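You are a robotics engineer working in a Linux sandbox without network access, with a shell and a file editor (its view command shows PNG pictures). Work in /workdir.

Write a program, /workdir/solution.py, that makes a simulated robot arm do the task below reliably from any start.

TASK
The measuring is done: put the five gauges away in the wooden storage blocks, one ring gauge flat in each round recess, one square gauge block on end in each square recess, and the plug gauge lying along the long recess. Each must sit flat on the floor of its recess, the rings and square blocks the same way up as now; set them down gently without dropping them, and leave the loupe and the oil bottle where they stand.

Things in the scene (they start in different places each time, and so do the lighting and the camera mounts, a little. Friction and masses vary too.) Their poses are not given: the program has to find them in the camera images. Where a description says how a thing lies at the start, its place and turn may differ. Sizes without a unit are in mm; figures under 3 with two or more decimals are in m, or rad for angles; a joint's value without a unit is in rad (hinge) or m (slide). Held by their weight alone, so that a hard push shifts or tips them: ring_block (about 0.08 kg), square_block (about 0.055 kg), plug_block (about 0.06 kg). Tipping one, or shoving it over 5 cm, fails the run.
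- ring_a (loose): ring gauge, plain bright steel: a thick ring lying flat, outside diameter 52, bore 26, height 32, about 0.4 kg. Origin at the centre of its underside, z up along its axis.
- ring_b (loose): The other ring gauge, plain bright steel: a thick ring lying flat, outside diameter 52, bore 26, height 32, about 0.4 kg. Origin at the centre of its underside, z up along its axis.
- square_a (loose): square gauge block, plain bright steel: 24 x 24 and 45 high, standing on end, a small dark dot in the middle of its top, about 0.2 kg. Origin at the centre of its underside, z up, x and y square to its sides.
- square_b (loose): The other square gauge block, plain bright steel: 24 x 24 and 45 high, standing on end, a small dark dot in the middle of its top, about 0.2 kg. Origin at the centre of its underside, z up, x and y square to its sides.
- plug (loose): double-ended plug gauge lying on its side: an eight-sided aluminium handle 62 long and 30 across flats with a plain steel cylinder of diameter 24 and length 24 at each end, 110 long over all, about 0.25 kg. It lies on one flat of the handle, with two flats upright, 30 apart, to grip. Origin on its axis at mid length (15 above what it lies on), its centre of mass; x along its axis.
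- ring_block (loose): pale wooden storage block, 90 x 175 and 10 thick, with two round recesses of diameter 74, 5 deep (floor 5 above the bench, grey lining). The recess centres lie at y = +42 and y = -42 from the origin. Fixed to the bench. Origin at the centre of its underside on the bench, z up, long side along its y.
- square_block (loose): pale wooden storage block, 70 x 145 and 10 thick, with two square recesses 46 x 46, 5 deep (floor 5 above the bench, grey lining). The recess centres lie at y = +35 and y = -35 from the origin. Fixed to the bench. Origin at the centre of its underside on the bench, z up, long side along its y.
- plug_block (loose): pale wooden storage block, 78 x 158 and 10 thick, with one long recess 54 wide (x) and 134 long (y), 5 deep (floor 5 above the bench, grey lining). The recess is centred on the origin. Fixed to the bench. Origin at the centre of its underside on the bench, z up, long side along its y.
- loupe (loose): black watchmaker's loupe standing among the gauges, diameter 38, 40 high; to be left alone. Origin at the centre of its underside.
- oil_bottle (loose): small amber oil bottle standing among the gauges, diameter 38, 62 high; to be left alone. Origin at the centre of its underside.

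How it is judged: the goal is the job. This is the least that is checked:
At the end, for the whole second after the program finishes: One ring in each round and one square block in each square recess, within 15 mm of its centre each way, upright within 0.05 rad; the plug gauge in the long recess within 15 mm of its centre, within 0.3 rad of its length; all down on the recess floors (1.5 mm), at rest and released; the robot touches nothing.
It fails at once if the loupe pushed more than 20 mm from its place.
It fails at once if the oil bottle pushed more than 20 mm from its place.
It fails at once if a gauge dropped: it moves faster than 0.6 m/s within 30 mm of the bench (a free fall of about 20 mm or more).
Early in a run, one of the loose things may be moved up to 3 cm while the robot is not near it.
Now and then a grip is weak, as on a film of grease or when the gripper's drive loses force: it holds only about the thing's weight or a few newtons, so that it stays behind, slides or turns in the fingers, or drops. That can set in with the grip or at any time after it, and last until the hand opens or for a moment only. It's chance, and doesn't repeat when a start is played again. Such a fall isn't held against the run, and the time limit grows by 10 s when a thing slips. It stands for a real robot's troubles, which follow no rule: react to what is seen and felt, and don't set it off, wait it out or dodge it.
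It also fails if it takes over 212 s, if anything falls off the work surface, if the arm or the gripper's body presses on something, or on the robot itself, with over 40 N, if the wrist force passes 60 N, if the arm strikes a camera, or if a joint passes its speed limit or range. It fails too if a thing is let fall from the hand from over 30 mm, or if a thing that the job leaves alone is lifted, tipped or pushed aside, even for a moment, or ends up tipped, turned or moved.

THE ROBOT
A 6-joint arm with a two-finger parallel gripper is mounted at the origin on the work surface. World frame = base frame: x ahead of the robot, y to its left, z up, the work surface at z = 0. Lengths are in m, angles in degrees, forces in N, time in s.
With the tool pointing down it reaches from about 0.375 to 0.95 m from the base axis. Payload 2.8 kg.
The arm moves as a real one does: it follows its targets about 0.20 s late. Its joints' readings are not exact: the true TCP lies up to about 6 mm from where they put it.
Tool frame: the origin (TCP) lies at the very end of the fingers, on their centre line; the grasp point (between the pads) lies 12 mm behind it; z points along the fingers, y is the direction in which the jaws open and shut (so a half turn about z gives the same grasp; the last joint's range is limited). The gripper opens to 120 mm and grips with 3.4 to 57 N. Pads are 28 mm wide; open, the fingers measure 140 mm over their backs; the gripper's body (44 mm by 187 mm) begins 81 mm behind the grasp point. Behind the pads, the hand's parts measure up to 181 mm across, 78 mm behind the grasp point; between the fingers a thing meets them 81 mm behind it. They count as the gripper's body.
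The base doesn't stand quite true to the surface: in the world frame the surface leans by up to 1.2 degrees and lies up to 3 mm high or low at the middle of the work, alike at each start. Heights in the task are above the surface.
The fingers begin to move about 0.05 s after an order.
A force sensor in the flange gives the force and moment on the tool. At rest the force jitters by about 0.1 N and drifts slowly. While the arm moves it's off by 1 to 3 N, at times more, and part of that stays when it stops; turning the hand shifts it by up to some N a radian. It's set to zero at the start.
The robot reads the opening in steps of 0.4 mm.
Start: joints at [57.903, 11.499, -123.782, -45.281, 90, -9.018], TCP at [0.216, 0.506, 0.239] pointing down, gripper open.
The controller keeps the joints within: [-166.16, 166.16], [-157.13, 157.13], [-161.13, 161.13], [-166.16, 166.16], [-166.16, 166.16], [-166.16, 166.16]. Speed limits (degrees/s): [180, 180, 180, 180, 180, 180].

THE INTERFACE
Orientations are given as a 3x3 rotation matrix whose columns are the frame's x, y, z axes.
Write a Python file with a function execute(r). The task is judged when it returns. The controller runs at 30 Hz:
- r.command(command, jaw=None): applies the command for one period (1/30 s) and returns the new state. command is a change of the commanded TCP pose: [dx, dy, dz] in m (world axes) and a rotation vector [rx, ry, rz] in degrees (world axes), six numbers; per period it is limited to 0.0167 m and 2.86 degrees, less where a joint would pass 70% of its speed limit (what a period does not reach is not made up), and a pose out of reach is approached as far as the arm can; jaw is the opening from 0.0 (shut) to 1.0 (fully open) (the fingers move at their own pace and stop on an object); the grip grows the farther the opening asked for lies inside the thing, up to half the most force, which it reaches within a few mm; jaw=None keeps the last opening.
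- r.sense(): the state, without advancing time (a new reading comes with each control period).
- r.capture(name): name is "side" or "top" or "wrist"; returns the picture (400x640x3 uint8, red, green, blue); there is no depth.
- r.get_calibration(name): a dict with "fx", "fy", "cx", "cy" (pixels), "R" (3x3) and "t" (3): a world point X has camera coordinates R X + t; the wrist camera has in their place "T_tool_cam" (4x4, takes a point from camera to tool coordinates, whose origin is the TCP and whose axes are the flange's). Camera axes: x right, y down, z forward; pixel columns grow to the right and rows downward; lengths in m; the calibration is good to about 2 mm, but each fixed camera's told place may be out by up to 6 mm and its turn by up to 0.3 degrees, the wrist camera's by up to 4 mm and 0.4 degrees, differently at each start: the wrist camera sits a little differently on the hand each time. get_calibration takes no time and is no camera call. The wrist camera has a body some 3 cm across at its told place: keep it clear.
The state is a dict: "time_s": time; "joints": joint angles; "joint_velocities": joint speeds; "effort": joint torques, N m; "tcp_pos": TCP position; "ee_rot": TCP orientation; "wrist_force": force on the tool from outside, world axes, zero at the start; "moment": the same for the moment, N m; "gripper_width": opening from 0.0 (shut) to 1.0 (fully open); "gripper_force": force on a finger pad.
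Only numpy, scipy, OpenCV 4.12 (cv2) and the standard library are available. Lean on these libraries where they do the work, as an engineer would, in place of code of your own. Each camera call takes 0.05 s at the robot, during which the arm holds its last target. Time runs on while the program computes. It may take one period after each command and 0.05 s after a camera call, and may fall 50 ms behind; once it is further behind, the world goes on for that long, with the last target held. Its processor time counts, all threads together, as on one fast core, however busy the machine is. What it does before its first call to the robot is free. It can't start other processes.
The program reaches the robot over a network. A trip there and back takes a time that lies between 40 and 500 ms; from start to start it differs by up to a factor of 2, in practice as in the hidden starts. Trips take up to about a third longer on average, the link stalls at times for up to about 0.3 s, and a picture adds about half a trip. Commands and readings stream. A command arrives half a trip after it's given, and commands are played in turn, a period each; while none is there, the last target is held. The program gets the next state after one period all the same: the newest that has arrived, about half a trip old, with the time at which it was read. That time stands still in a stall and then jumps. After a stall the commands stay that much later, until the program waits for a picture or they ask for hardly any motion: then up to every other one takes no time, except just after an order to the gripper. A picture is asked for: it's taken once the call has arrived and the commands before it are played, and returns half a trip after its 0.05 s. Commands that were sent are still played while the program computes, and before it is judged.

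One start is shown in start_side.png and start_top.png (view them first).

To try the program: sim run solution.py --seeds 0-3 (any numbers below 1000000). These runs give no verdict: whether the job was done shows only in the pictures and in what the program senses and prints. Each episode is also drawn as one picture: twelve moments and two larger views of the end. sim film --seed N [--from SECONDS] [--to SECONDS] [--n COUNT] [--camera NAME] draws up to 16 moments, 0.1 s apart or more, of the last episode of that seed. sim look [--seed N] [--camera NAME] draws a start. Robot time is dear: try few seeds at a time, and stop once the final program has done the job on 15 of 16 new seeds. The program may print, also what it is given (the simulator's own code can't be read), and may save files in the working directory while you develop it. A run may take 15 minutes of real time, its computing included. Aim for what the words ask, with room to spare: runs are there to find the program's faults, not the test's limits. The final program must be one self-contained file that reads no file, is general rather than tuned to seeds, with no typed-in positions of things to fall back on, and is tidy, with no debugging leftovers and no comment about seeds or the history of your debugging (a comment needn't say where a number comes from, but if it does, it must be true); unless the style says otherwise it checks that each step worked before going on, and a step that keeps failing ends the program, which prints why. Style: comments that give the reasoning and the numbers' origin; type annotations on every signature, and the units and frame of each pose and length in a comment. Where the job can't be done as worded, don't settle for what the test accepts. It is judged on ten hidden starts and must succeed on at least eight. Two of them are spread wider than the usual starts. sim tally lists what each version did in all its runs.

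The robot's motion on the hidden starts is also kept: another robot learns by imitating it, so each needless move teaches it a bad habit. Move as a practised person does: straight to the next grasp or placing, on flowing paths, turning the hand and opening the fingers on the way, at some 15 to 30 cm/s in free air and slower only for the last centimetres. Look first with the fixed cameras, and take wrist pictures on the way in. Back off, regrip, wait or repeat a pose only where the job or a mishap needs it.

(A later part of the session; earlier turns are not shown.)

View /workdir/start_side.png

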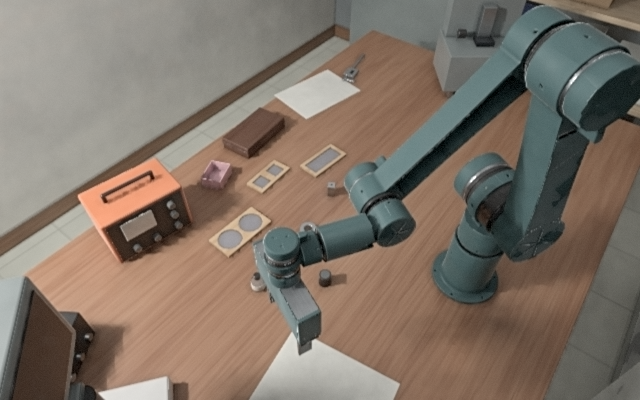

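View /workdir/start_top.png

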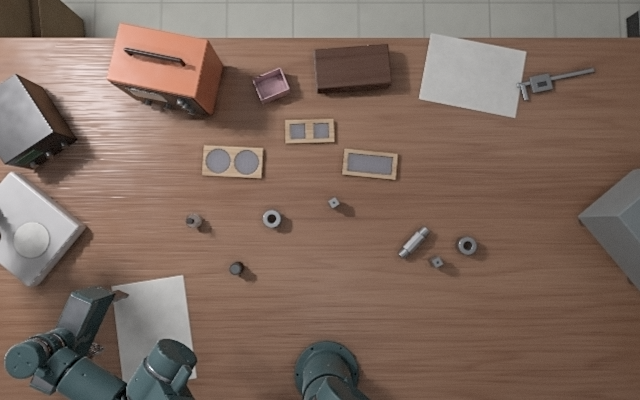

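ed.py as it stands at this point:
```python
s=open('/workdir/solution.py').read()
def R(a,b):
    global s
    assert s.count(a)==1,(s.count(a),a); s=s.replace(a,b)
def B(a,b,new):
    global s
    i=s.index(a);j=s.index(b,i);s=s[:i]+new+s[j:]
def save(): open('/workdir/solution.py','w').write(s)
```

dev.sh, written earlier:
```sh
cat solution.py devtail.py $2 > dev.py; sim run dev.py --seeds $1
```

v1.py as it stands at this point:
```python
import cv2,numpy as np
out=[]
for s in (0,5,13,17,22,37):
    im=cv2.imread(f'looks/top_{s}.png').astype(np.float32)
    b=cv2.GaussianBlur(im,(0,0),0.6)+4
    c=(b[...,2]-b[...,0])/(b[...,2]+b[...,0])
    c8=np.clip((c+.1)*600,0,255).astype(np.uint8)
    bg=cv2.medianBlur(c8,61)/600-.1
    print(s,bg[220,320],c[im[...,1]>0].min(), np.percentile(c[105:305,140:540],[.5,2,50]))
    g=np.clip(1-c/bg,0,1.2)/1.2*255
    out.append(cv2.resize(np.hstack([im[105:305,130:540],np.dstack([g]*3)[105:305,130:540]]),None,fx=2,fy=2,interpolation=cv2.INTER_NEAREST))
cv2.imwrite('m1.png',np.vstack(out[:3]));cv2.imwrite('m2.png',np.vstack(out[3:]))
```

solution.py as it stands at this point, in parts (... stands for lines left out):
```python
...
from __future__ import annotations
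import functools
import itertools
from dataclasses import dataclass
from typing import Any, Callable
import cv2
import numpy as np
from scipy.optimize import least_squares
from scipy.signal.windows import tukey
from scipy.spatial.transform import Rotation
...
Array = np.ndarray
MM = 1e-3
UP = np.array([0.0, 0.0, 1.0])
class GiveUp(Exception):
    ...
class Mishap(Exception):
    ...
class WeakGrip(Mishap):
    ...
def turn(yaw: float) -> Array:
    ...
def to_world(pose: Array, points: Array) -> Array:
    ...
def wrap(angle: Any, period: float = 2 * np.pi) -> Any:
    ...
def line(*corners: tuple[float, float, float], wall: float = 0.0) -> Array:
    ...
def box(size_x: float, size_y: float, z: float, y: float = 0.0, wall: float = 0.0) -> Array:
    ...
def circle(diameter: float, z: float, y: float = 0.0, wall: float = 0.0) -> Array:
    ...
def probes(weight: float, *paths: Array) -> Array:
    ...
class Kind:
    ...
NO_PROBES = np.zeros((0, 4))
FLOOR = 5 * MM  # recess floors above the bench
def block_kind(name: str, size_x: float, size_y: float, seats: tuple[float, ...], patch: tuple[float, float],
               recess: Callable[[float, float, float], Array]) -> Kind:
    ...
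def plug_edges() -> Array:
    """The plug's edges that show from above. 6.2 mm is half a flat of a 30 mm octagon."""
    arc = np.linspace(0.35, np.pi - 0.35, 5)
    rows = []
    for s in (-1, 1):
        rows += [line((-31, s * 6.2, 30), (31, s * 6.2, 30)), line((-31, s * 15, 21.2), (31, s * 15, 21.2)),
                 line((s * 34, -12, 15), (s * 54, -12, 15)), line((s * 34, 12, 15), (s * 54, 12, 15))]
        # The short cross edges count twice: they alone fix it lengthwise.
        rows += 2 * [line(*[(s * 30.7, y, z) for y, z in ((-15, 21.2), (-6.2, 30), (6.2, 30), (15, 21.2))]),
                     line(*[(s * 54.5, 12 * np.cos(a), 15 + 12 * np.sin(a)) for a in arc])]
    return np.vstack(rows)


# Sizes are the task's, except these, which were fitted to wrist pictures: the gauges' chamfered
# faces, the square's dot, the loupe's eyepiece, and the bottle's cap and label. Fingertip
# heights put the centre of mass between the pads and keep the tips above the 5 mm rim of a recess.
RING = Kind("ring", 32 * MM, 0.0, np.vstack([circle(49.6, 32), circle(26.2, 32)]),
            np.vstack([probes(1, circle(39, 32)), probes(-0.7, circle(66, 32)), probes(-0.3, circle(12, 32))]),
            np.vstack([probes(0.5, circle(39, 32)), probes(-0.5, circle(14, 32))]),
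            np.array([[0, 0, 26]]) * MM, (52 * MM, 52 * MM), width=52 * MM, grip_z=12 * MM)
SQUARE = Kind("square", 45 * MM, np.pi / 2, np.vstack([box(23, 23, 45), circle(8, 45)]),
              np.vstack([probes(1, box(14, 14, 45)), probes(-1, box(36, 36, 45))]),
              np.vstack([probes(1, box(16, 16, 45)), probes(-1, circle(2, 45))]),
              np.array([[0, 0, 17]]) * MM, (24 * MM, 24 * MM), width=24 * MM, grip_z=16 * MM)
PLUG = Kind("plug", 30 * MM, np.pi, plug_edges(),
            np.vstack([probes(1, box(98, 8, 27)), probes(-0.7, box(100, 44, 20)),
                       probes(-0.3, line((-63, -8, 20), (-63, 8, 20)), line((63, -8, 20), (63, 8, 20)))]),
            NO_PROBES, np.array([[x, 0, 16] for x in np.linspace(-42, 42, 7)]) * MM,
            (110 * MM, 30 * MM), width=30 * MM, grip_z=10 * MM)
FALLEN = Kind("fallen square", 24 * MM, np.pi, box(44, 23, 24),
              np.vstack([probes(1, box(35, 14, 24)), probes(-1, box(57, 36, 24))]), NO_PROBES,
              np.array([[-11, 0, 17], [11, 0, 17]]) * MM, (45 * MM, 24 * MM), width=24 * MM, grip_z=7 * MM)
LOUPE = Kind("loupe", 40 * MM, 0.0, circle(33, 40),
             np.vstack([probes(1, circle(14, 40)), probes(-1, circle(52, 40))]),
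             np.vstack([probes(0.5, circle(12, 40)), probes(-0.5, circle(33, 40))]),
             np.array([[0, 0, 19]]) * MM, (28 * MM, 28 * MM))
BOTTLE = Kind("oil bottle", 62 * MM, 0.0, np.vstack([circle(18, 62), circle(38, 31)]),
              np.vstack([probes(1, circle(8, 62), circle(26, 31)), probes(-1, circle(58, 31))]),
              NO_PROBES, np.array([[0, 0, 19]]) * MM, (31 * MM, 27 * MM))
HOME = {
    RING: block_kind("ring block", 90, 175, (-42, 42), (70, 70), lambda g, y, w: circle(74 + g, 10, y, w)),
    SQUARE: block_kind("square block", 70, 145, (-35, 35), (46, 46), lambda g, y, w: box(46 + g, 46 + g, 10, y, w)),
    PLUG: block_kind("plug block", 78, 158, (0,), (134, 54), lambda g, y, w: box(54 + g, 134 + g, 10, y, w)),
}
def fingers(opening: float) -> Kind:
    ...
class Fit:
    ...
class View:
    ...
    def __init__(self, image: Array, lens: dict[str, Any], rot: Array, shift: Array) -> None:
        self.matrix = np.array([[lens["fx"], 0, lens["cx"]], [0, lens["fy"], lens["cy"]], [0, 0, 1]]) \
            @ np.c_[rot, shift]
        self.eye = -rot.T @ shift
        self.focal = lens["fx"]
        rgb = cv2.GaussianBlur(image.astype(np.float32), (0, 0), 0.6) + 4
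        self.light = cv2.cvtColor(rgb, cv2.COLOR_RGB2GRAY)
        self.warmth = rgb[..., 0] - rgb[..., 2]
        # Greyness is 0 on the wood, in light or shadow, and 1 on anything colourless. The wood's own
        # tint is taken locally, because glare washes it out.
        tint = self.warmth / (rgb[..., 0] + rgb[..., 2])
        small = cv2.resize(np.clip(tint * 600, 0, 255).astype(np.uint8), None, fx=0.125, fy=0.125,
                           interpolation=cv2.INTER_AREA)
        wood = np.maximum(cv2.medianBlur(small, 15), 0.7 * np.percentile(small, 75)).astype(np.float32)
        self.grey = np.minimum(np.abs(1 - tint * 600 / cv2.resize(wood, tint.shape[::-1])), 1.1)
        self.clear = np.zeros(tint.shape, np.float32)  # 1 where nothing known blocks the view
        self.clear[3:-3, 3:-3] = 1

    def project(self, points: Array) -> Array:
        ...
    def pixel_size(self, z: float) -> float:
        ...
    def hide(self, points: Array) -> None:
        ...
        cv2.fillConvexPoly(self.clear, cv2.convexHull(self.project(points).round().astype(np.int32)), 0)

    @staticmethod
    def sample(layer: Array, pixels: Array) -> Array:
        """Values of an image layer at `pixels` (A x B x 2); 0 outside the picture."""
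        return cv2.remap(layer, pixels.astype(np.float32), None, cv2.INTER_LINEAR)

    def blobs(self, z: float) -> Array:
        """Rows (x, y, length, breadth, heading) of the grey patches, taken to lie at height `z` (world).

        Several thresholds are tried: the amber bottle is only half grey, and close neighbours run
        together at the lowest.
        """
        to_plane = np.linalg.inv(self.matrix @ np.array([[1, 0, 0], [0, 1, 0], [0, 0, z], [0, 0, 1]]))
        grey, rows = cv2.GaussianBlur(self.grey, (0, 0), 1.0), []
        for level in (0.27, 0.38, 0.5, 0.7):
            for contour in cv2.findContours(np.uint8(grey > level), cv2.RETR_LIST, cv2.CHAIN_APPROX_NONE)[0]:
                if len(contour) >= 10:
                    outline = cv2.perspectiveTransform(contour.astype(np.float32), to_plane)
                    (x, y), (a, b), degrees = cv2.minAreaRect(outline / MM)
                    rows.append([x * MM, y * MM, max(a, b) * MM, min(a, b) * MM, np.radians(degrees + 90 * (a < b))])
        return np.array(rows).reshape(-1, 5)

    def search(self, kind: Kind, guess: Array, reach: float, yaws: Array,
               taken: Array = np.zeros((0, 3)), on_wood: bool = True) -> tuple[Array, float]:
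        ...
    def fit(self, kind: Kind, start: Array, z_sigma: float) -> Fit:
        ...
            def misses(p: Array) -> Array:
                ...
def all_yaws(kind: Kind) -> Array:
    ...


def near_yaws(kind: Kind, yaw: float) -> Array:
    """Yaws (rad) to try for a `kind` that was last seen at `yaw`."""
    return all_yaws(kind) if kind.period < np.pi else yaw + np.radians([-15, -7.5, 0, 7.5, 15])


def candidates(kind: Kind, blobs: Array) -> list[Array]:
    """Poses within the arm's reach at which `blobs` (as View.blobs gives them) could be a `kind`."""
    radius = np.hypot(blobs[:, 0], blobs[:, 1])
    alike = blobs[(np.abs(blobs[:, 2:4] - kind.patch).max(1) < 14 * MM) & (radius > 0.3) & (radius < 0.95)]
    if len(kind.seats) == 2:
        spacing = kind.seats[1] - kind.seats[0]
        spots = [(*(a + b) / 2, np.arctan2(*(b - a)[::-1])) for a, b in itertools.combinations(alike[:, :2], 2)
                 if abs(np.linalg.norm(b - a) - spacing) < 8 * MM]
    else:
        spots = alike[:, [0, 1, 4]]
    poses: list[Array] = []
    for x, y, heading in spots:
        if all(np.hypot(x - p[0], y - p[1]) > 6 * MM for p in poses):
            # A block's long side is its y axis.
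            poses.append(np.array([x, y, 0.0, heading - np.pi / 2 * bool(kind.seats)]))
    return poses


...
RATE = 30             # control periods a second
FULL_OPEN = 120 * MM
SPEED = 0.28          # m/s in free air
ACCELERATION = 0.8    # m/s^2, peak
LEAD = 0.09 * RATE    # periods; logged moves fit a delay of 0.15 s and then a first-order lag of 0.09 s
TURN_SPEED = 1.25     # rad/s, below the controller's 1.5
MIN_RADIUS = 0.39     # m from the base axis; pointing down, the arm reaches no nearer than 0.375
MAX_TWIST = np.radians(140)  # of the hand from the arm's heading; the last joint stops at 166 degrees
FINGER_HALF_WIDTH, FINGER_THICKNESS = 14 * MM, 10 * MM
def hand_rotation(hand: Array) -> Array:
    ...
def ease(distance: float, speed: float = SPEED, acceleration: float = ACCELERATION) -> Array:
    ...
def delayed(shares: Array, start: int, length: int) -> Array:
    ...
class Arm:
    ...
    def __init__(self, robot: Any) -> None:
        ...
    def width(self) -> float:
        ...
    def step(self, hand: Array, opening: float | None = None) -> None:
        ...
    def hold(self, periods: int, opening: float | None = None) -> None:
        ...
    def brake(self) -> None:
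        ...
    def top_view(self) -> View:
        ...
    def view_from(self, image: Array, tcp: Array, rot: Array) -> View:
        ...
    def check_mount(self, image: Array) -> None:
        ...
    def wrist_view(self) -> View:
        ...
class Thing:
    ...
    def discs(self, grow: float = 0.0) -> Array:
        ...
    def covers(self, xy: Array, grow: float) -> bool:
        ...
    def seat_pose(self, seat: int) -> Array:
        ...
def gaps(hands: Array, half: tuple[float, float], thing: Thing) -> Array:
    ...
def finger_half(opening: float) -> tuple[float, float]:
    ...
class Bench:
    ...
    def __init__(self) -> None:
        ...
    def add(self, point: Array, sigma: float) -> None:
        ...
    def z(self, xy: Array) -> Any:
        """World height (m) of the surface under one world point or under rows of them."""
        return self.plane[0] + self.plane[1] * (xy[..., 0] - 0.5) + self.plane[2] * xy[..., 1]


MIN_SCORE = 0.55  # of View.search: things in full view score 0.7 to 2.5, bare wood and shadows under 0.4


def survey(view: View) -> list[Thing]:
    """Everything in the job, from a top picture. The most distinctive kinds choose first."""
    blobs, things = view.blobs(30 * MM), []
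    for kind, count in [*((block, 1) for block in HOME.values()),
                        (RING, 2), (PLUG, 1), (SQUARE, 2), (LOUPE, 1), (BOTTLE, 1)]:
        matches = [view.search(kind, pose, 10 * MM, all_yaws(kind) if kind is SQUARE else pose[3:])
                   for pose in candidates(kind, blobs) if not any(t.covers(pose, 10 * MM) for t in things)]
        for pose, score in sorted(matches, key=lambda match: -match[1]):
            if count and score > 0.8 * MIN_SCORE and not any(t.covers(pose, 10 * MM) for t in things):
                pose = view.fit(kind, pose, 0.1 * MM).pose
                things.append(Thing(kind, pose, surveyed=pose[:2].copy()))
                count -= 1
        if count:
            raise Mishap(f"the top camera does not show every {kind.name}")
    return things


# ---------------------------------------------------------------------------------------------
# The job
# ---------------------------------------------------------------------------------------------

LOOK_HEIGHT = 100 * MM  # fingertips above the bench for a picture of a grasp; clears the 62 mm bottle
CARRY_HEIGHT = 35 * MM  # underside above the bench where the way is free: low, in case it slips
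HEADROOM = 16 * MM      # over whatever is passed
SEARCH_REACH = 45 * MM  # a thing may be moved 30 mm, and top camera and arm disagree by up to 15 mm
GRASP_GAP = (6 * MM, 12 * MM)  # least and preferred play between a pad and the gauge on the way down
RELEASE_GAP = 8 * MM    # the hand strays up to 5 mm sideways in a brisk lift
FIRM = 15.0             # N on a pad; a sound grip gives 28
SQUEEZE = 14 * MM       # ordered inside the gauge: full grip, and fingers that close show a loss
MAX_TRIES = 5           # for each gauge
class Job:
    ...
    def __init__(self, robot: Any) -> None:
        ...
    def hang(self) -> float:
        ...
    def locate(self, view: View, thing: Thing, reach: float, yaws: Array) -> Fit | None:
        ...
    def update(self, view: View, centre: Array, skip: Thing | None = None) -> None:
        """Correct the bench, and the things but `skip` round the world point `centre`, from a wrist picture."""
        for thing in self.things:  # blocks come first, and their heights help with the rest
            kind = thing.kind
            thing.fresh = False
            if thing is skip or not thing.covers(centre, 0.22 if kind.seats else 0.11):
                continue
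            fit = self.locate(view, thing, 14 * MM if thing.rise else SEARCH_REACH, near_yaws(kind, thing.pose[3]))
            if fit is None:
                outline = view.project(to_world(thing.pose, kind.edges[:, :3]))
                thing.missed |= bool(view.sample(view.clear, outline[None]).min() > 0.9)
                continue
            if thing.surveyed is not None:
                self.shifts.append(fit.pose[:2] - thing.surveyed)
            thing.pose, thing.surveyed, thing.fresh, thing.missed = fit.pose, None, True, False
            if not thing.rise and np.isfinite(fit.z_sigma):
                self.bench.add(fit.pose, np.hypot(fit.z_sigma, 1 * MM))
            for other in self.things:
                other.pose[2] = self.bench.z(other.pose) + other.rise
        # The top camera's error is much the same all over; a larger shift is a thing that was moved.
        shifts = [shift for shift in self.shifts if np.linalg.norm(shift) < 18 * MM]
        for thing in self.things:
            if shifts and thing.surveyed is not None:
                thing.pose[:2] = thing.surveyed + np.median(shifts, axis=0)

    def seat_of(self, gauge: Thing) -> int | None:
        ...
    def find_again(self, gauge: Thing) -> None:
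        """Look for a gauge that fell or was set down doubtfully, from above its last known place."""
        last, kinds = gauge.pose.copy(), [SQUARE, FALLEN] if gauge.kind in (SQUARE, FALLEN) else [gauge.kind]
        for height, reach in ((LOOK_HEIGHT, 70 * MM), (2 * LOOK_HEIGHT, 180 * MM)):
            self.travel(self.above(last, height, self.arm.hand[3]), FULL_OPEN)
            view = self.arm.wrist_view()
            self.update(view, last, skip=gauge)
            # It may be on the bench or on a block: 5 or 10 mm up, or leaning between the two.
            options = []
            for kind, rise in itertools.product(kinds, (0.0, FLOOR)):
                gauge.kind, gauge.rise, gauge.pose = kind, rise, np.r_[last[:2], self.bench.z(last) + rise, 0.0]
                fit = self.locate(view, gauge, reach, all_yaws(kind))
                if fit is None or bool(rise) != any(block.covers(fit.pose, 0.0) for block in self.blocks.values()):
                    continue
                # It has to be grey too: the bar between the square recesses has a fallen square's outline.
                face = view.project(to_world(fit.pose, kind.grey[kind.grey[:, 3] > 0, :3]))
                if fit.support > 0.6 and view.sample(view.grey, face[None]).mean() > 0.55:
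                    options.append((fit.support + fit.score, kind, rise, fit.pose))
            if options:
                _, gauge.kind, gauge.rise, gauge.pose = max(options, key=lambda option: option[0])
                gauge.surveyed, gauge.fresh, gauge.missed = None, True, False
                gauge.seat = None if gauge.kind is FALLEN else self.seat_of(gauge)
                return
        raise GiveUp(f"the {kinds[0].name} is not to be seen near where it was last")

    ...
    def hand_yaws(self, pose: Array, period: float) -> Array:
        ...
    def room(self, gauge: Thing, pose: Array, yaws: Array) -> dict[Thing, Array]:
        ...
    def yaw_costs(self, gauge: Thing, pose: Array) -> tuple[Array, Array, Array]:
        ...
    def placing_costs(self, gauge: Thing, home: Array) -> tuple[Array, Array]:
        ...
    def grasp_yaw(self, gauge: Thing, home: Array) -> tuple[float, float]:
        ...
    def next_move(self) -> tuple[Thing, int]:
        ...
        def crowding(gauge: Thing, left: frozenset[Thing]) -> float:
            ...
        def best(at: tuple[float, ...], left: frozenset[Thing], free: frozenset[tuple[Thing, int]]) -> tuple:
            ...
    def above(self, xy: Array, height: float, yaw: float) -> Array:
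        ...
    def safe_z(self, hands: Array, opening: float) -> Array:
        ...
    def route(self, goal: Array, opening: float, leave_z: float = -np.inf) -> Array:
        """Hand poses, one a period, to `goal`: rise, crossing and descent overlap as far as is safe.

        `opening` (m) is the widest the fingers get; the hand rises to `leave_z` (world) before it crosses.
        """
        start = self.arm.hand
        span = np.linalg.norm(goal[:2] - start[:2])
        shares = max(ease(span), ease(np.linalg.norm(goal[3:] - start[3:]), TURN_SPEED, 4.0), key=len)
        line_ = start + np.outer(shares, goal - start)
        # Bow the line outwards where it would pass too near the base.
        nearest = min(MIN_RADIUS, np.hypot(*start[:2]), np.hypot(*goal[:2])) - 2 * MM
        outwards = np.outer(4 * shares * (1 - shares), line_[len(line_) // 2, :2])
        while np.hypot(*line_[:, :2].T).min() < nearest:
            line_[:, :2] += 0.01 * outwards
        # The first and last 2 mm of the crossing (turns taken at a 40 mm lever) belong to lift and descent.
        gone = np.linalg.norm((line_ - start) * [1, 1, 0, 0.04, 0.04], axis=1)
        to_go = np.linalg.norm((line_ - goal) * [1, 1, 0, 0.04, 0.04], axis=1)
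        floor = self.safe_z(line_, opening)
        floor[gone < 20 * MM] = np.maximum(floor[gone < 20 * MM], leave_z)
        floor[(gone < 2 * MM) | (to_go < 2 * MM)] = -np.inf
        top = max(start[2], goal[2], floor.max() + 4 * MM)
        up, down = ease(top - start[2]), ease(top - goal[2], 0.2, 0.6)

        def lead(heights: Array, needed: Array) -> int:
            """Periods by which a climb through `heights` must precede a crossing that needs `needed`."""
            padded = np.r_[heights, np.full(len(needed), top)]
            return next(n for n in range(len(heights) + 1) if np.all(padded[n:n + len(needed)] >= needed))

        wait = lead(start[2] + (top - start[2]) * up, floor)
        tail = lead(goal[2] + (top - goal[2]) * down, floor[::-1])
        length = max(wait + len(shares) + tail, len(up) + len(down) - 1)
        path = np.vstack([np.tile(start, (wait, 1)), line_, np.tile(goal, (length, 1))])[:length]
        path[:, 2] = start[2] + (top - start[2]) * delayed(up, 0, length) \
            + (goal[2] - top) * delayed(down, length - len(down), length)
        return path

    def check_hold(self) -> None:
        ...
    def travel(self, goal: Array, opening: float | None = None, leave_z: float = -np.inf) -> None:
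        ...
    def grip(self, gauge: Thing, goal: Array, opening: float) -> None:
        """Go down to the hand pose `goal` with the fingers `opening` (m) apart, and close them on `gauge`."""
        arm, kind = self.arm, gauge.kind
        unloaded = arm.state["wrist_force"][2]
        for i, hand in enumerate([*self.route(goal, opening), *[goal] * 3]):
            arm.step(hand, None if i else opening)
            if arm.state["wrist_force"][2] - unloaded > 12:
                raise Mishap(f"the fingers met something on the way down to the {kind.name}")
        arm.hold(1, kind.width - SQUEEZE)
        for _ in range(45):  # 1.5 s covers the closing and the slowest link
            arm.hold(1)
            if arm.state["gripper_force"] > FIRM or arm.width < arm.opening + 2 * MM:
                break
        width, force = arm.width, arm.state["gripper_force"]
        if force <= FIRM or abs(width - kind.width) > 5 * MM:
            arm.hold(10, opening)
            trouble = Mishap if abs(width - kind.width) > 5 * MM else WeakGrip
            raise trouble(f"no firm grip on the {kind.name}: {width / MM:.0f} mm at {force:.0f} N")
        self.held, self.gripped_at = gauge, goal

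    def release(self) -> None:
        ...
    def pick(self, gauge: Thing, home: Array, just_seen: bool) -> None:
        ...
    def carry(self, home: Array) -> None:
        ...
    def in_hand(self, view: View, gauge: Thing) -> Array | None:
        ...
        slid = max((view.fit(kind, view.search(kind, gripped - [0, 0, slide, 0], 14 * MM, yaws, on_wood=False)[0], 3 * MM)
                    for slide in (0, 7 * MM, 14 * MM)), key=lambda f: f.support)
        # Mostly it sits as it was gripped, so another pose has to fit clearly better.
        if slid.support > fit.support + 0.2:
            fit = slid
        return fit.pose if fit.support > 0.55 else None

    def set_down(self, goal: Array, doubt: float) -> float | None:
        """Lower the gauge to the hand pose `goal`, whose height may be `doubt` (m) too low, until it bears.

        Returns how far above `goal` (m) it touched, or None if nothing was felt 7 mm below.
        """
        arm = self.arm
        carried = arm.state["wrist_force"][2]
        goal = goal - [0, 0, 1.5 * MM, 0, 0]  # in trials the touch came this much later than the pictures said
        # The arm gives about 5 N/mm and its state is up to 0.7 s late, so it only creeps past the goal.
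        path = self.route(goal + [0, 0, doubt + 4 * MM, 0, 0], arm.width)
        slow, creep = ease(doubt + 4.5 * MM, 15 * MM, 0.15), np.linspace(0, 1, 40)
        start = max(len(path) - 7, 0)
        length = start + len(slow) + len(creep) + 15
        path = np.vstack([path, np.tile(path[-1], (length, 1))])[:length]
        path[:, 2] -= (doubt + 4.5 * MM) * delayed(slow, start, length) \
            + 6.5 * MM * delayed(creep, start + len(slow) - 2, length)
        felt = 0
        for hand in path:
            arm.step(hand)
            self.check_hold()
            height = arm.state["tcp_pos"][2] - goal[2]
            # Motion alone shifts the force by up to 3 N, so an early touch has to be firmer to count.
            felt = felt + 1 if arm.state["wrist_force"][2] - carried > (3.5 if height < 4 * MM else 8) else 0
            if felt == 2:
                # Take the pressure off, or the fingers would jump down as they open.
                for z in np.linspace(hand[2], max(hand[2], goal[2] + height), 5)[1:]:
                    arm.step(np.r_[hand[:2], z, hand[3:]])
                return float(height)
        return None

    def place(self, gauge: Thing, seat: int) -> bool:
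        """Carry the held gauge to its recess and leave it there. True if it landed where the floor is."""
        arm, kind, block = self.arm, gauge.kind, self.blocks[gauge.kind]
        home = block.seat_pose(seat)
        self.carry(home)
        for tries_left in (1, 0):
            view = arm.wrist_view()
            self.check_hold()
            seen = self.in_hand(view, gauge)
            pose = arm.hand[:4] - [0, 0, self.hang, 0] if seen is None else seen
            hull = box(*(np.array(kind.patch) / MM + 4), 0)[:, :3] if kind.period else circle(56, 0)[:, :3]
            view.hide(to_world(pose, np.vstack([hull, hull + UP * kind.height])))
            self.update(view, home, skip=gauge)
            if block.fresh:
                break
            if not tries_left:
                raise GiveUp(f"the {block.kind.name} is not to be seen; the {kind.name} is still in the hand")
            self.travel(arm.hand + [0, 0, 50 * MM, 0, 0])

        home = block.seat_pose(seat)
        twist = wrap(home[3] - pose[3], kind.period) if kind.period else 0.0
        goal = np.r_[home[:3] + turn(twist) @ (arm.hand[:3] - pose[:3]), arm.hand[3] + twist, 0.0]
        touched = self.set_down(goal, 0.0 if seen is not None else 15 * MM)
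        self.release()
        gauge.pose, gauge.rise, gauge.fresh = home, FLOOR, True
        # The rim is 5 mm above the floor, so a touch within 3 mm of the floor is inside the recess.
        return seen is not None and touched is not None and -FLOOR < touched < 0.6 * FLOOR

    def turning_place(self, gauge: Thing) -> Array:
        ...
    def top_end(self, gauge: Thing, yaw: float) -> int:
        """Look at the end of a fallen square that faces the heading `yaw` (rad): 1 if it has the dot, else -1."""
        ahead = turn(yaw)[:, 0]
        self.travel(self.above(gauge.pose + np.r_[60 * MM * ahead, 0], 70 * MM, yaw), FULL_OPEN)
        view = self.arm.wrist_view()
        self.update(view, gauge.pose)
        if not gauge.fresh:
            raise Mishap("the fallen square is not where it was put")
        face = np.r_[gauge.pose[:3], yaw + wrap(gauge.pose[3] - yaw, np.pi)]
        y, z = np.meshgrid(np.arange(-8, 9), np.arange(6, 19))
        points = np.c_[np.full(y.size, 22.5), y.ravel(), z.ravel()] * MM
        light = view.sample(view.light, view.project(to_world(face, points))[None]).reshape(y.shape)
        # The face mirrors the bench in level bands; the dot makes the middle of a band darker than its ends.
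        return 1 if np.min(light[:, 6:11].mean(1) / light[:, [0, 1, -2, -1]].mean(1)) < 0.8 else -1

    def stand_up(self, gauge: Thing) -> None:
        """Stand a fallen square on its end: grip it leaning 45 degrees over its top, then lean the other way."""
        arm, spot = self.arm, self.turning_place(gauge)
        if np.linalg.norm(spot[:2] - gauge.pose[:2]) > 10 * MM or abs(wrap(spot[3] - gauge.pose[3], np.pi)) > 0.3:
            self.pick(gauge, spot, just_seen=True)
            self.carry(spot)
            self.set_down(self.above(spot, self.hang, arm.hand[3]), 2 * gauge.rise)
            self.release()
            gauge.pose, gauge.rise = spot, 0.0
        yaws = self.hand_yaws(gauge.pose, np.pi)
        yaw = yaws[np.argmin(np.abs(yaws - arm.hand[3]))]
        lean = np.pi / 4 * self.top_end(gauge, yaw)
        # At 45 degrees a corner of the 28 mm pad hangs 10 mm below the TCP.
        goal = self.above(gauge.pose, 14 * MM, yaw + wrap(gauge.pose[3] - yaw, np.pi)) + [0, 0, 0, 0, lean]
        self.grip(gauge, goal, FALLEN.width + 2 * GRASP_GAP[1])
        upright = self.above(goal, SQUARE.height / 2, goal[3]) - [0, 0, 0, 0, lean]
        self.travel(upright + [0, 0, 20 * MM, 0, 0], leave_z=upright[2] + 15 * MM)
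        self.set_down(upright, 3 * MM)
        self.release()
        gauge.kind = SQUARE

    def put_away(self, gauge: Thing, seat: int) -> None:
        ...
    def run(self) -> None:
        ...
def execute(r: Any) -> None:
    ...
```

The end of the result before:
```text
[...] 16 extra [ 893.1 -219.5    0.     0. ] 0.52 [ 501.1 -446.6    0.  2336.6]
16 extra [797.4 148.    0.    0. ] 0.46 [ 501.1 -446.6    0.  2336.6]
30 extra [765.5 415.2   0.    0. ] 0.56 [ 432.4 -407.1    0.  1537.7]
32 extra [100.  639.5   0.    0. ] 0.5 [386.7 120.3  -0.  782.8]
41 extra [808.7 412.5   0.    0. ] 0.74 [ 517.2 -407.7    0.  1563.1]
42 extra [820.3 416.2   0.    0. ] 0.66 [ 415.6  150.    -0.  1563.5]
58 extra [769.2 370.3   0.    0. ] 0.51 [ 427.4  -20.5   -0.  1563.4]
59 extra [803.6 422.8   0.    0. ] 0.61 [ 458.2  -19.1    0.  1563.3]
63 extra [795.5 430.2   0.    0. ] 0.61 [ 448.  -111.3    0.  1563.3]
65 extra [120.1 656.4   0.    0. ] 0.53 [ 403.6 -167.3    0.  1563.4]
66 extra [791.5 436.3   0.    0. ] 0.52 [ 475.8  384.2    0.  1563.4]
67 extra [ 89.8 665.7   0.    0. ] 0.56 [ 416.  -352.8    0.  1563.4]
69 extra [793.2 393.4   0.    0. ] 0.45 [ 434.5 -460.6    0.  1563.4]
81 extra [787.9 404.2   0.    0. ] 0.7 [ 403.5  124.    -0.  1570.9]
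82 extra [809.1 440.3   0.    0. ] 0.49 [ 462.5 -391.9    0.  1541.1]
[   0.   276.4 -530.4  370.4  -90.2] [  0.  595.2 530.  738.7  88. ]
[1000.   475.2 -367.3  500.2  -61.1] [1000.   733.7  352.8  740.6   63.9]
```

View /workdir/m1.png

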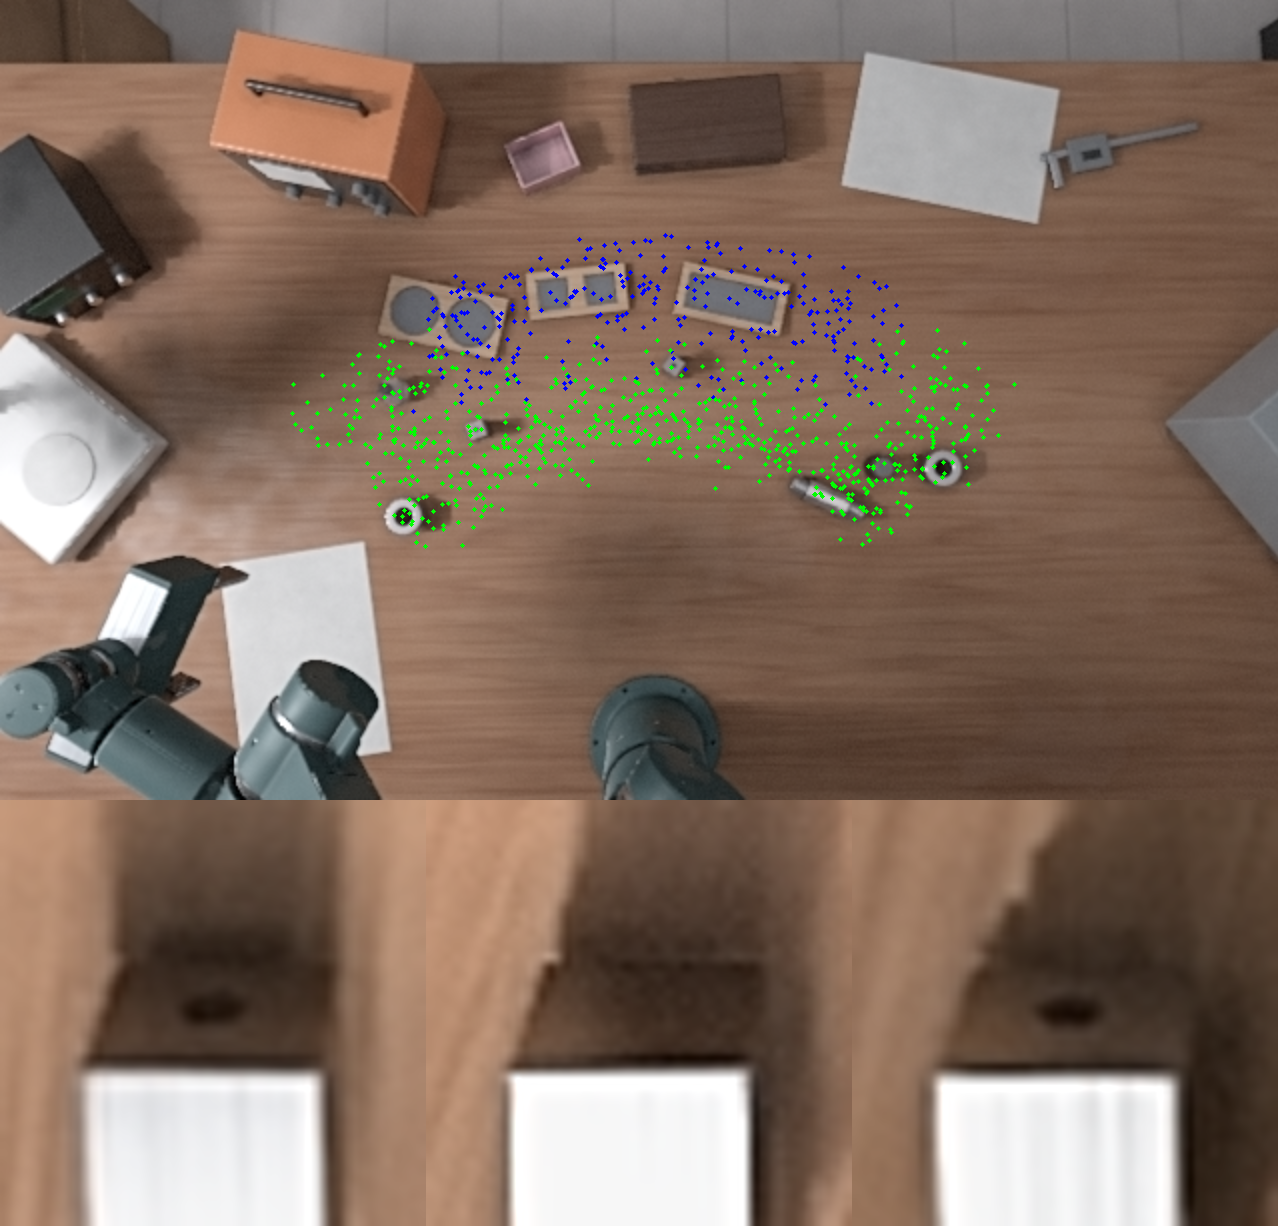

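```bash
cd /workdir; python3 - <<'E'
from ed import *
B("        # The face mirrors the bench","    def stand_up",'''        # The face mirrors the bench and its own shadow in upright streaks, which the ratio of ratios cancels.
        middle = light[:, 6:11].mean(1) / light[:, [0, 1, -2, -1]].mean(1)
        return 1 if middle.min() / middle[[0, -1]].mean() < 0.75 else -1  # measured: 0.5 with the dot, 0.97 without

''')
R('''        self.clear = np.zeros(''','''        # A sheet of paper is bench too: a bright grey region far larger than any gauge.
        count, labels, stats, _ = cv2.connectedComponentsWithStats(
            np.uint8((self.grey > 0.7) & (self.light > 1.25 * np.median(self.light[::8, ::8]))), connectivity=4)
        for label in range(1, count):
            if stats[label, cv2.CC_STAT_AREA] * self.pixel_size(0.0) ** 2 > 0.1 ** 2 > 0 < self.eye[2] - 0.17:
                sheet = labels == label
                self.grey[sheet & (np.abs(self.light / np.median(self.light[sheet]) - 1) < 0.12)] = 0
        self.clear = np.zeros(''')
R(" > 0.1 ** 2 > 0 < self.eye[2] - 0.17:"," > 0.1 ** 2:")
B("def candidates(","    if len(kind.seats) == 2",'''def candidates(kind: Kind, blobs: Array) -> list[Array]:
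    """World poses within the arm's reach at which `blobs` (as View.blobs gives them) could be a `kind`."""
    radius, excess = np.hypot(blobs[:, 0], blobs[:, 1]), blobs[:, 2:4] - kind.patch
    most = (14 if kind.seats else 50) * MM  # on paper a thing's shadow is grey too, and joins its patch
    alike = blobs[(excess.min(1) > -14 * MM) & (excess.max(1) < most) & (radius > 0.3) & (radius < 0.95)]
''')
B("def survey(","\n\n# -----",'''def survey(view: View) -> list[Thing]:
    """Everything in the job, from a top picture. The most distinctive kinds choose first."""
    blobs, things = view.blobs(30 * MM), []
    for kind, count in [*((block, 1) for block in HOME.values()),
                        (RING, 2), (PLUG, 1), (SQUARE, 2), (LOUPE, 1), (BOTTLE, 1)]:
        matches = [view.search(kind, pose, (10 if kind.seats else 24) * MM,
                               pose[3:] if kind.seats else near_yaws(kind, pose[3]))
                   for pose in candidates(kind, blobs) if not any(t.covers(pose, 10 * MM) for t in things)]
        for pose, score in sorted(matches, key=lambda match: -match[1]):
            # Clutter can outscore the faint bottle, so whatever else resembles it is avoided as well.
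            if (count > 0 or kind is BOTTLE) and score > MIN_SCORE and not any(t.covers(pose, 10 * MM) for t in things):
                pose = view.fit(kind, pose, 0.1 * MM).pose
                things.append(Thing(kind, pose, surveyed=pose[:2].copy()))
                count -= 1
        if count > 0:
            raise Mishap(f"the top camera does not show every {kind.name}")
    return things
''')
R("        goal = goal - [0, 0, 1.5 * MM, 0, 0]  # in trials the touch came this much later than the pictures said\n","")
B("    def set_down(","        arm = self.arm\n        carried",'''    def set_down(self, goal: Array, doubt: float, overrun: float) -> float | None:
        """Lower the gauge to the hand pose `goal`, whose height may be `doubt` (m) too low, until it bears.

        Returns how far above `goal` (m) it touched, or None if nothing was felt `overrun` (m) below it.
        """
''')
R("ease(doubt + 4.5 * MM, 15 * MM, 0.15), np.linspace(0, 1, 40)","ease(doubt + 5 * MM, 15 * MM, 0.15), np.linspace(0, 1, int(overrun / (5 * MM) * RATE) + 2)")
R("(doubt + 4.5 * MM) * delayed(slow","(doubt + 5 * MM) * delayed(slow");R("+ 6.5 * MM * delayed(creep","+ (overrun - 1 * MM) * delayed(creep")
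R("touched = self.set_down(goal, 0.0 if seen is not None else 15 * MM)","# The fingertips stay above the rim, so that they cannot catch the block as they open.\n        touched = self.set_down(goal, 0.0 if seen is not None else 15 * MM,\n                                np.clip(goal[2] - home[2] - FLOOR - 1 * MM, 3 * MM, 8 * MM))")
R("arm.hand[3]), 2 * gauge.rise)","arm.hand[3]), 4 * MM + gauge.rise, 4 * MM)");R("self.set_down(upright, 3 * MM)","self.set_down(upright, 4 * MM, 8 * MM)")
R("width=30 * MM, grip_z=10 * MM","width=30 * MM, grip_z=11 * MM")
R("ease(top - goal[2], 0.2, 0.6)","ease(top - goal[2], 0.2, 0.45)")
R('''        width, force = arm.width, arm.state["gripper_force"]
        if force <= FIRM or abs(width - kind.width) > 5 * MM:''','''        width, force = arm.width, arm.state["gripper_force"]
        fits = -5 * MM < width - kind.width < 9 * MM  # a gauge that leans on a block reads wider
        if force <= FIRM or not fits:''')
R("Mishap if abs(width - kind.width) > 5 * MM else WeakGrip","WeakGrip if fits else Mishap")
R("if fit.support > 0.6 and view.sample(view.grey, face[None]).mean() > 0.55:","if view.sample(view.grey, face[None]).mean() > 0.55:")
R('''                gauge.seat = None if gauge.kind is FALLEN''','''                if gauge.rise:
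                    gauge.rise = float(np.clip(gauge.pose[2] - self.bench.z(gauge.pose), 3 * MM, 2 * FLOOR))
                if gauge.kind is SQUARE:
                    light = view.sample(view.light, view.project(to_world(gauge.pose, SQUARE.light[:, :3]))[None])[0]
                    if np.log(light) @ SQUARE.light[:, 3] < 0.1:
                        raise GiveUp("a square has landed upside down")
                gauge.seat = None if gauge.kind is FALLEN''')
save()
E
cat > t_s.py <<'E'
from solution import *
import pickle,glob,time
cal=pickle.load(open(sorted(glob.glob('data/p_*'))[0],'rb'))['top_c']
import os
old=pickle.load(open('sv.pkl','rb')) if os.path.exists('sv.pkl') else None;new=[];T=[]
for s in range(100):
    t=time.time();v=View(cv2.imread(f'looks/top_{s}.png')[...,::-1].copy(),cal,cal['R'],cal['t']);th=survey(v);T.append(time.time()-t)
    new.append([(t.kind.name,t.pose) for t in th])
    r=np.array([np.hypot(*t.pose[:2]) for t in th]);az=np.array([abs(np.arctan2(t.pose[1],t.pose[0])) for t in th]);out=(r>.77)|(az>.95)
    if out[:9].any() or (~out).sum()!=10: print(s,[(t.kind.name,(t.pose[:2]*1e3).round()) for t in th[7:]])
print(np.mean(T),np.max(T),np.mean([len(n) for n in new]))
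E
python3 t_s.py
cat > hook_paper.py <<'E'

def hook(R):
    # development only: first spread gauges out onto the paper and far round, then go back to the start
    j=Job(R);a=j.arm;home=a.hand.copy()
    g={k:[t for t in j.gauges if t.kind is k] for k in HOME}
    for t,spot in ((g[SQUARE][0],(.262,.44,0,.4)),(g[RING][0],(.29,.52,0,0)),(g[PLUG][0],(.22,.37,0,2.2)),(g[SQUARE][1],(.36,-.66,0,0))):
        spot=np.array(spot);spot[2]=j.bench.z(spot);j.pick(t,spot,False);j.carry(spot);j.set_down(j.above(spot,j.hang,a.hand[3]),.003,.006);j.release();t.pose=spot;t.fresh=True
    j.travel(home,.12);a.hold(10)
E
sh dev.sh 12 hook_paper.py
```

```text
82 [('square', array([441.,  79.])), ('loupe', array([418., 167.])), ('oil bottle', array([ 462., -392.])), ('oil bottle', array([823., 389.])), ('oil bottle', array([307., 406.]))]
0.13306612968444825 0.1934370994567871 11.5
seed 12: ran (44.28 s, 0.45 s of it while the program computed)
  peaks (forces smoothed over 0.04 s; joint_speed as a share of its limit): {'wrist_N': 27.22, 'joint_speed': 0.34}
  printed:
    square [409.6 231.2  -3.3  13.5] w23.9 | touch 2.8 F15 t7.4
    ring   [ 427.  -243.2   -3.8    0. ] w50.5 | touch 0.4 F10 t18.4
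    plug   [415.1 489.2  -0.5  92.2] w29.9 | touch -0.6 F9 t25.3
    square [519.5 -43.3  -4.3  63.5] w23.9 | touch -4.6 F7 t36.2
    Stopped: the top camera does not show every plug.
    plane [ -3.8 -15.7   4.1] shifts [] [-4.5 -6.1]
    rec/r148498.pkl
seed 12 drawn, picture: /workdir/pics/film_28_12.png
1 run
```

```bash
cd /workdir; cat > t_p.py <<'E'
from solution import *
import pickle
np.set_printoptions(precision=1,suppress=True,linewidth=200)
log,pics=pickle.load(open('rec/r148498.pkl','rb'));p=pics[-1];cal=p['cal']
v=View(p['im'],cal,cal['R'],cal['t']);B=v.blobs(.03)
for k in (RING,PLUG,SQUARE,LOUPE,BOTTLE):
    R=sorted([v.search(k,c,.024,near_yaws(k,c[3])) for c in candidates(k,B)],key=lambda r:-r[1])
    print(k.name,[(tuple((q[:2]*1e3).round().astype(int).tolist()),round(s,2)) for q,s in R[:10]])
c=lambda im:cv2.resize(im[200:380,80:280],None,fx=4,fy=4,interpolation=cv2.INTER_CUBIC)
cv2.imwrite('m1.png',np.hstack([c(p['im'][...,::-1]),c(np.dstack([np.uint8(v.grey*230)]*3))]))
E
python3 t_p.py
```

View /workdir/m1.png

```text
ring [((324, -275), 2.17), ((293, 529), 1.76), ((680, 45), 0.58), ((699, 112), 0.58), ((304, 315), 0.52), ((866, 144), 0.46), ((535, 271), 0.38), ((534, 366), 0.38), ((859, 142), 0.37), ((150, 799), 0.2)]
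plug [((271, 527), 0.68), ((616, -195), 0.46), ((673, 62), 0.4), ((94, 615), 0.34)]
square [((364, -654), 1.86), ((493, -382), 1.26), ((300, 315), 0.99), ((249, 427), 0.92), ((304, 517), 0.83), ((318, -265), 0.81), ((268, 860), 0.78), ((84, 768), 0.76), ((84, 769), 0.74), ((266, 859), 0.73)]
loupe [((493, -382), 1.92), ((364, -656), 1.8), ((302, 307), 1.04), ((790, 417), 0.85), ((318, -281), 0.83), ((686, 43), 0.83), ((780, 461), 0.82), ((697, 110), 0.81), ((265, 439), 0.81), ((-44, 388), 0.77)]
oil bottle [((491, -380), 1.25), ((304, 311), 1.12), ((326, -269), 1.09), ((686, 43), 0.89), ((699, 110), 0.88), ((263, 441), 0.87), ((294, 535), 0.83), ((364, -650), 0.78), ((786, 419), 0.68), ((541, 273), 0.55)]
```

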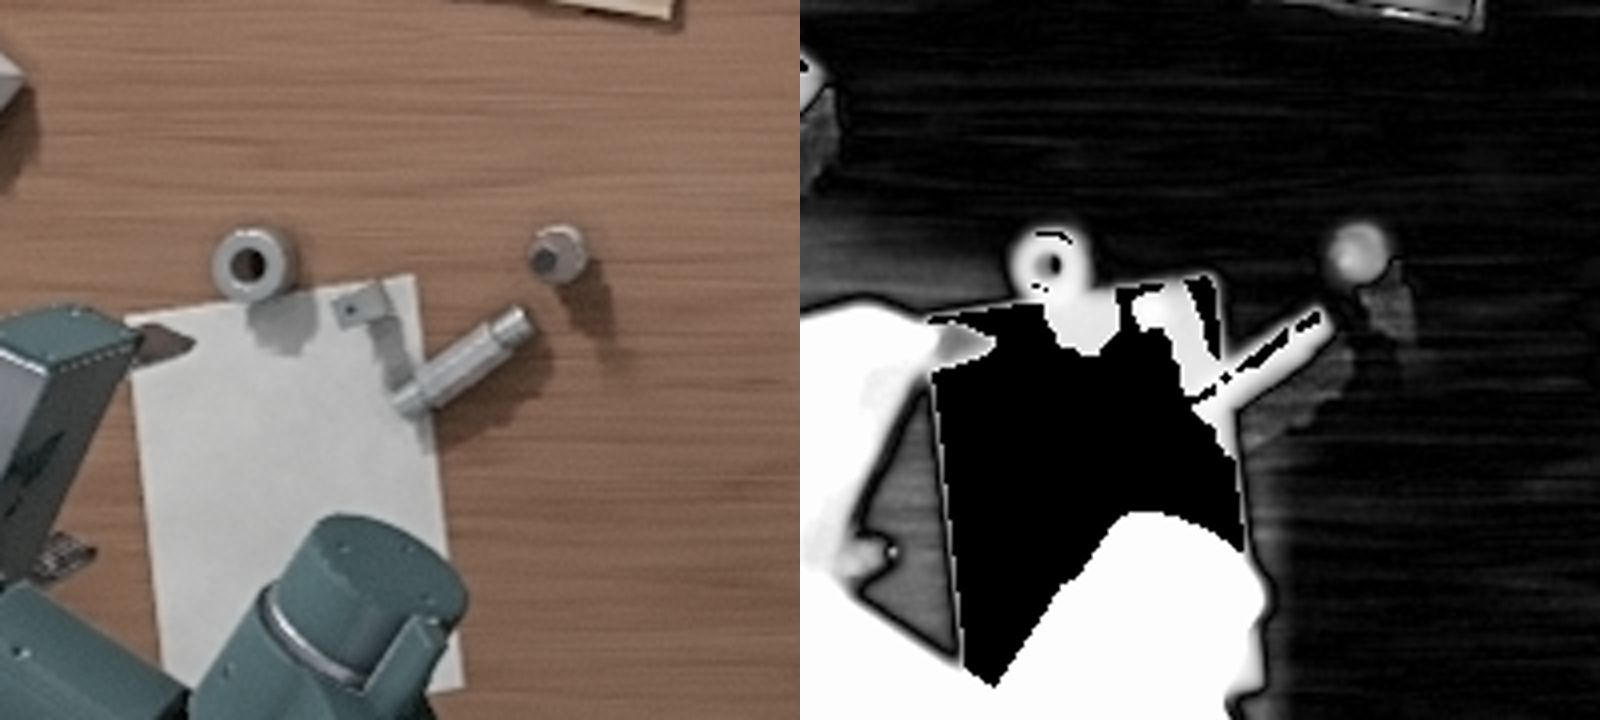

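```bash
cd /workdir; python3 - <<'E'
from ed import *
B("        small = cv2.resize(np.clip(tint","        self.clear = np.zeros(",'''        small = cv2.resize(tint, None, fx=0.125, fy=0.125, interpolation=cv2.INTER_AREA)
        typical = np.percentile(small, 70)
        small = np.where(small > 0.5 * typical, small, typical)
        wood = cv2.medianBlur(np.clip(small * 600, 1, 255).astype(np.uint8), 11).astype(np.float32) / 600
        self.grey = np.minimum(np.abs(1 - tint / cv2.resize(wood, tint.shape[::-1])), 1.1)
''')
R('''    def blobs(self''','''    def read(self, layer: Array, pose: Array, rows: Array) -> Array:
        """Values of an image layer at the points of `rows` (edges or probes) of a thing at the world `pose`."""
        return self.sample(layer, self.project(to_world(pose, rows[:, :3]))[None])[0]

    def shows_dot(self, pose: Array) -> bool:
        """Whether a square standing at the world `pose` has its dot on top."""
        return bool(np.log(self.read(self.light, pose, SQUARE.light) + 1) @ SQUARE.light[:, 3] > 0.15)

    def blobs(self''')
R("probes(1, box(16, 16, 45)), probes(-1, circle(2, 45))","probes(1, circle(15, 45)), probes(-1, circle(2, 45))")
B("    radius, excess =","    if len(kind.seats) == 2",'''    radius = np.hypot(blobs[:, 0], blobs[:, 1])
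    alike = blobs[(np.abs(blobs[:, 2:4] - kind.patch).max(1) < 14 * MM) & (radius > 0.3) & (radius < 0.95)]
''')
B("def survey(","\n\n# -----",'''def survey(view: View) -> list[Thing]:
    """Everything in the job, from a top picture. The most distinctive kinds choose first."""
    blobs, things = view.blobs(30 * MM), []
    wanted = {**dict.fromkeys(HOME.values(), 1), RING: 2, PLUG: 1, SQUARE: 2, LOUPE: 1, BOTTLE: 1}

    def free(pose: Array) -> bool:
        """Whether no thing has been found at this world pose yet."""
        return not any(thing.covers(pose, 10 * MM) for thing in things)

    def take(kind: Kind, matches: list[tuple[Array, float]], least: float) -> None:
        """Accept the best matches that score `least` or more, as many as are wanted."""
        for pose, score in sorted(matches, key=lambda match: -match[1]):
            # Clutter can outscore the faint bottle, so whatever else resembles it is avoided as well.
            if ((wanted[kind] > 0 or kind is BOTTLE) and score > least and free(pose)
                    and (kind is not SQUARE or view.shows_dot(pose))):
                pose = view.fit(kind, pose, 0.1 * MM).pose
                things.append(Thing(kind, pose, surveyed=pose[:2].copy()))
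                wanted[kind] -= 1

    # Where a thing touches paper or a neighbour its patch has the wrong size. Then every grey point
    # of a 40 mm grid over the part of the bench in front of the arm is tried, which takes longer.
    grid = np.array([(x, y, 0, 0) for x in np.arange(0.18, 0.85, 0.04) for y in np.arange(-0.72, 0.73, 0.04)
                     if 0.33 < np.hypot(x, y) < 0.85])
    grid = grid[view.read(cv2.dilate(view.grey, np.ones((15, 15))), np.array([0, 0, 30 * MM, 0]), grid) > 0.5]
    for kind in wanted:
        take(kind, [view.search(kind, pose, 10 * MM, all_yaws(kind) if kind is SQUARE else pose[3:])
                    for pose in candidates(kind, blobs) if free(pose)], MIN_SCORE if kind is BOTTLE else 0.95)
        if wanted[kind] > 0:
            take(kind, [view.search(kind, pose, 20 * MM, all_yaws(kind)) for pose in grid if free(pose)], MIN_SCORE)
        if wanted[kind] > 0:
            raise Mishap(f"the top camera does not show every {kind.name}")
    return things
''')
B("                outline = view.project(to_world(thing.pose","                continue",'''                thing.missed |= bool(view.read(view.clear, thing.pose, kind.edges).min() > 0.9)
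''')
B("                face = view.project(to_world(fit.pose","                    options.append",'''                if view.read(view.grey, fit.pose, kind.grey[kind.grey[:, 3] > 0]).mean() > 0.55:
''')
B("                if gauge.kind is SQUARE:\n                    light","                gauge.seat = None",'''                if gauge.kind is SQUARE and not view.shows_dot(gauge.pose):
                    raise GiveUp("a square has landed upside down")
''')
R("light = view.sample(view.light, view.project(to_world(face, points))[None]).reshape(y.shape)","light = view.read(view.light, face, points).reshape(y.shape)")
save()
E
cat >> t_p.py <<'E'
import time
t=time.time();th=survey(v);print(time.time()-t)
for t in th: print(t.kind.name,t.pose*[1e3,1e3,1e3,57.3])
G=[np.array([x,y,0,0]) for x in np.arange(.18,.8,.04) for y in np.arange(-.7,.7,.04) if not any(t.covers(np.array([x,y]),.01) for t in th if t.kind.seats or t.kind is RING)]
for k in (PLUG,SQUARE):
    R=sorted([v.search(k,c,.02,all_yaws(k)) for c in G],key=lambda r:-r[1])
    print(k.name,[(tuple((q[:2]*1e3).round().astype(int).tolist()),round(s,2),v.shows_dot(q)) for q,s in R[:12]])
E
python3 t_p.py | tail -14; cat >> t_s.py <<'E'
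d=[];
for s in range(100):
    v=View(cv2.imread(f'looks/top_{s}.png')[...,::-1].copy(),cal,cal['R'],cal['t'])
    d.append([np.log(v.read(v.light,v.search(SQUARE,np.r_[p[:2],0,0],.01,all_yaws(SQUARE))[0],SQUARE.light)+1)@SQUARE.light[:,3] for n,p in new[s][6:10]])
print(np.sort(d,0)[[0,1,2,50,-3,-2,-1]].round(2))
E
python3 t_s.py
```

```text
oil bottle [((491, -380), 1.24), ((303, 311), 1.11), ((327, -268), 1.08), ((300, 525), 0.84), ((364, -650), 0.79), ((774, 456), 0.43), ((846, 357), 0.38), ((839, 358), 0.38)]
0.636455774307251
ring block [530.7 319.    0.   -8.3]
square block [697.6  78.3   0.   -9.9]
plug block [ 631.9 -220.8    0.     0.4]
ring [ 324.1 -274.3    0.    45. ]
ring [294.7 530.5   0.    0. ]
plug [223.8 379.6   0.  126.5]
square [ 363.2 -653.4    0.     1.7]
square [268.9 454.9   0.   15.5]
loupe [ 494.7 -381.6   -0.    90.3]
oil bottle [301.5 311.6   0.    1.1]
plug [((226, 378), 0.89, False), ((240, 360), 0.72, False), ((240, 358), 0.72, False), ((240, 358), 0.72, False), ((252, 680), 0.61, False), ((784, 412), 0.59, False), ((242, 428), 0.58, False), ((240, 430), 0.58, False), ((764, -508), 0.58, False), ((800, -328), 0.56, False), ((266, 462), 0.56, False), ((760, -506), 0.55, False)]
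square [((364, -654), 1.88, True), ((362, -654), 1.59, True), ((492, -380), 1.28, False), ((252, 338), 0.94, False), ((266, 452), 0.92, True), ((302, 316), 0.91, True), ((302, 318), 0.91, True), ((802, 184), 0.76, True), ((794, 512), 0.7, True), ((768, 388), 0.7, False), ((278, 416), 0.7, False), ((278, 416), 0.7, False)]
0.08956146240234375 0.5143904685974121 10.08
[[ 0.26  0.2  -0.01  0.11]
 [ 0.27  0.21 -0.01  0.11]
 [ 0.27  0.22 -0.01  0.12]
 [ 0.33  0.31  0.01  0.24]
 [ 0.44  0.4   0.02  0.42]
 [ 0.45  0.4   0.02  0.42]
 [ 0.45  0.41  0.03  0.44]]
```

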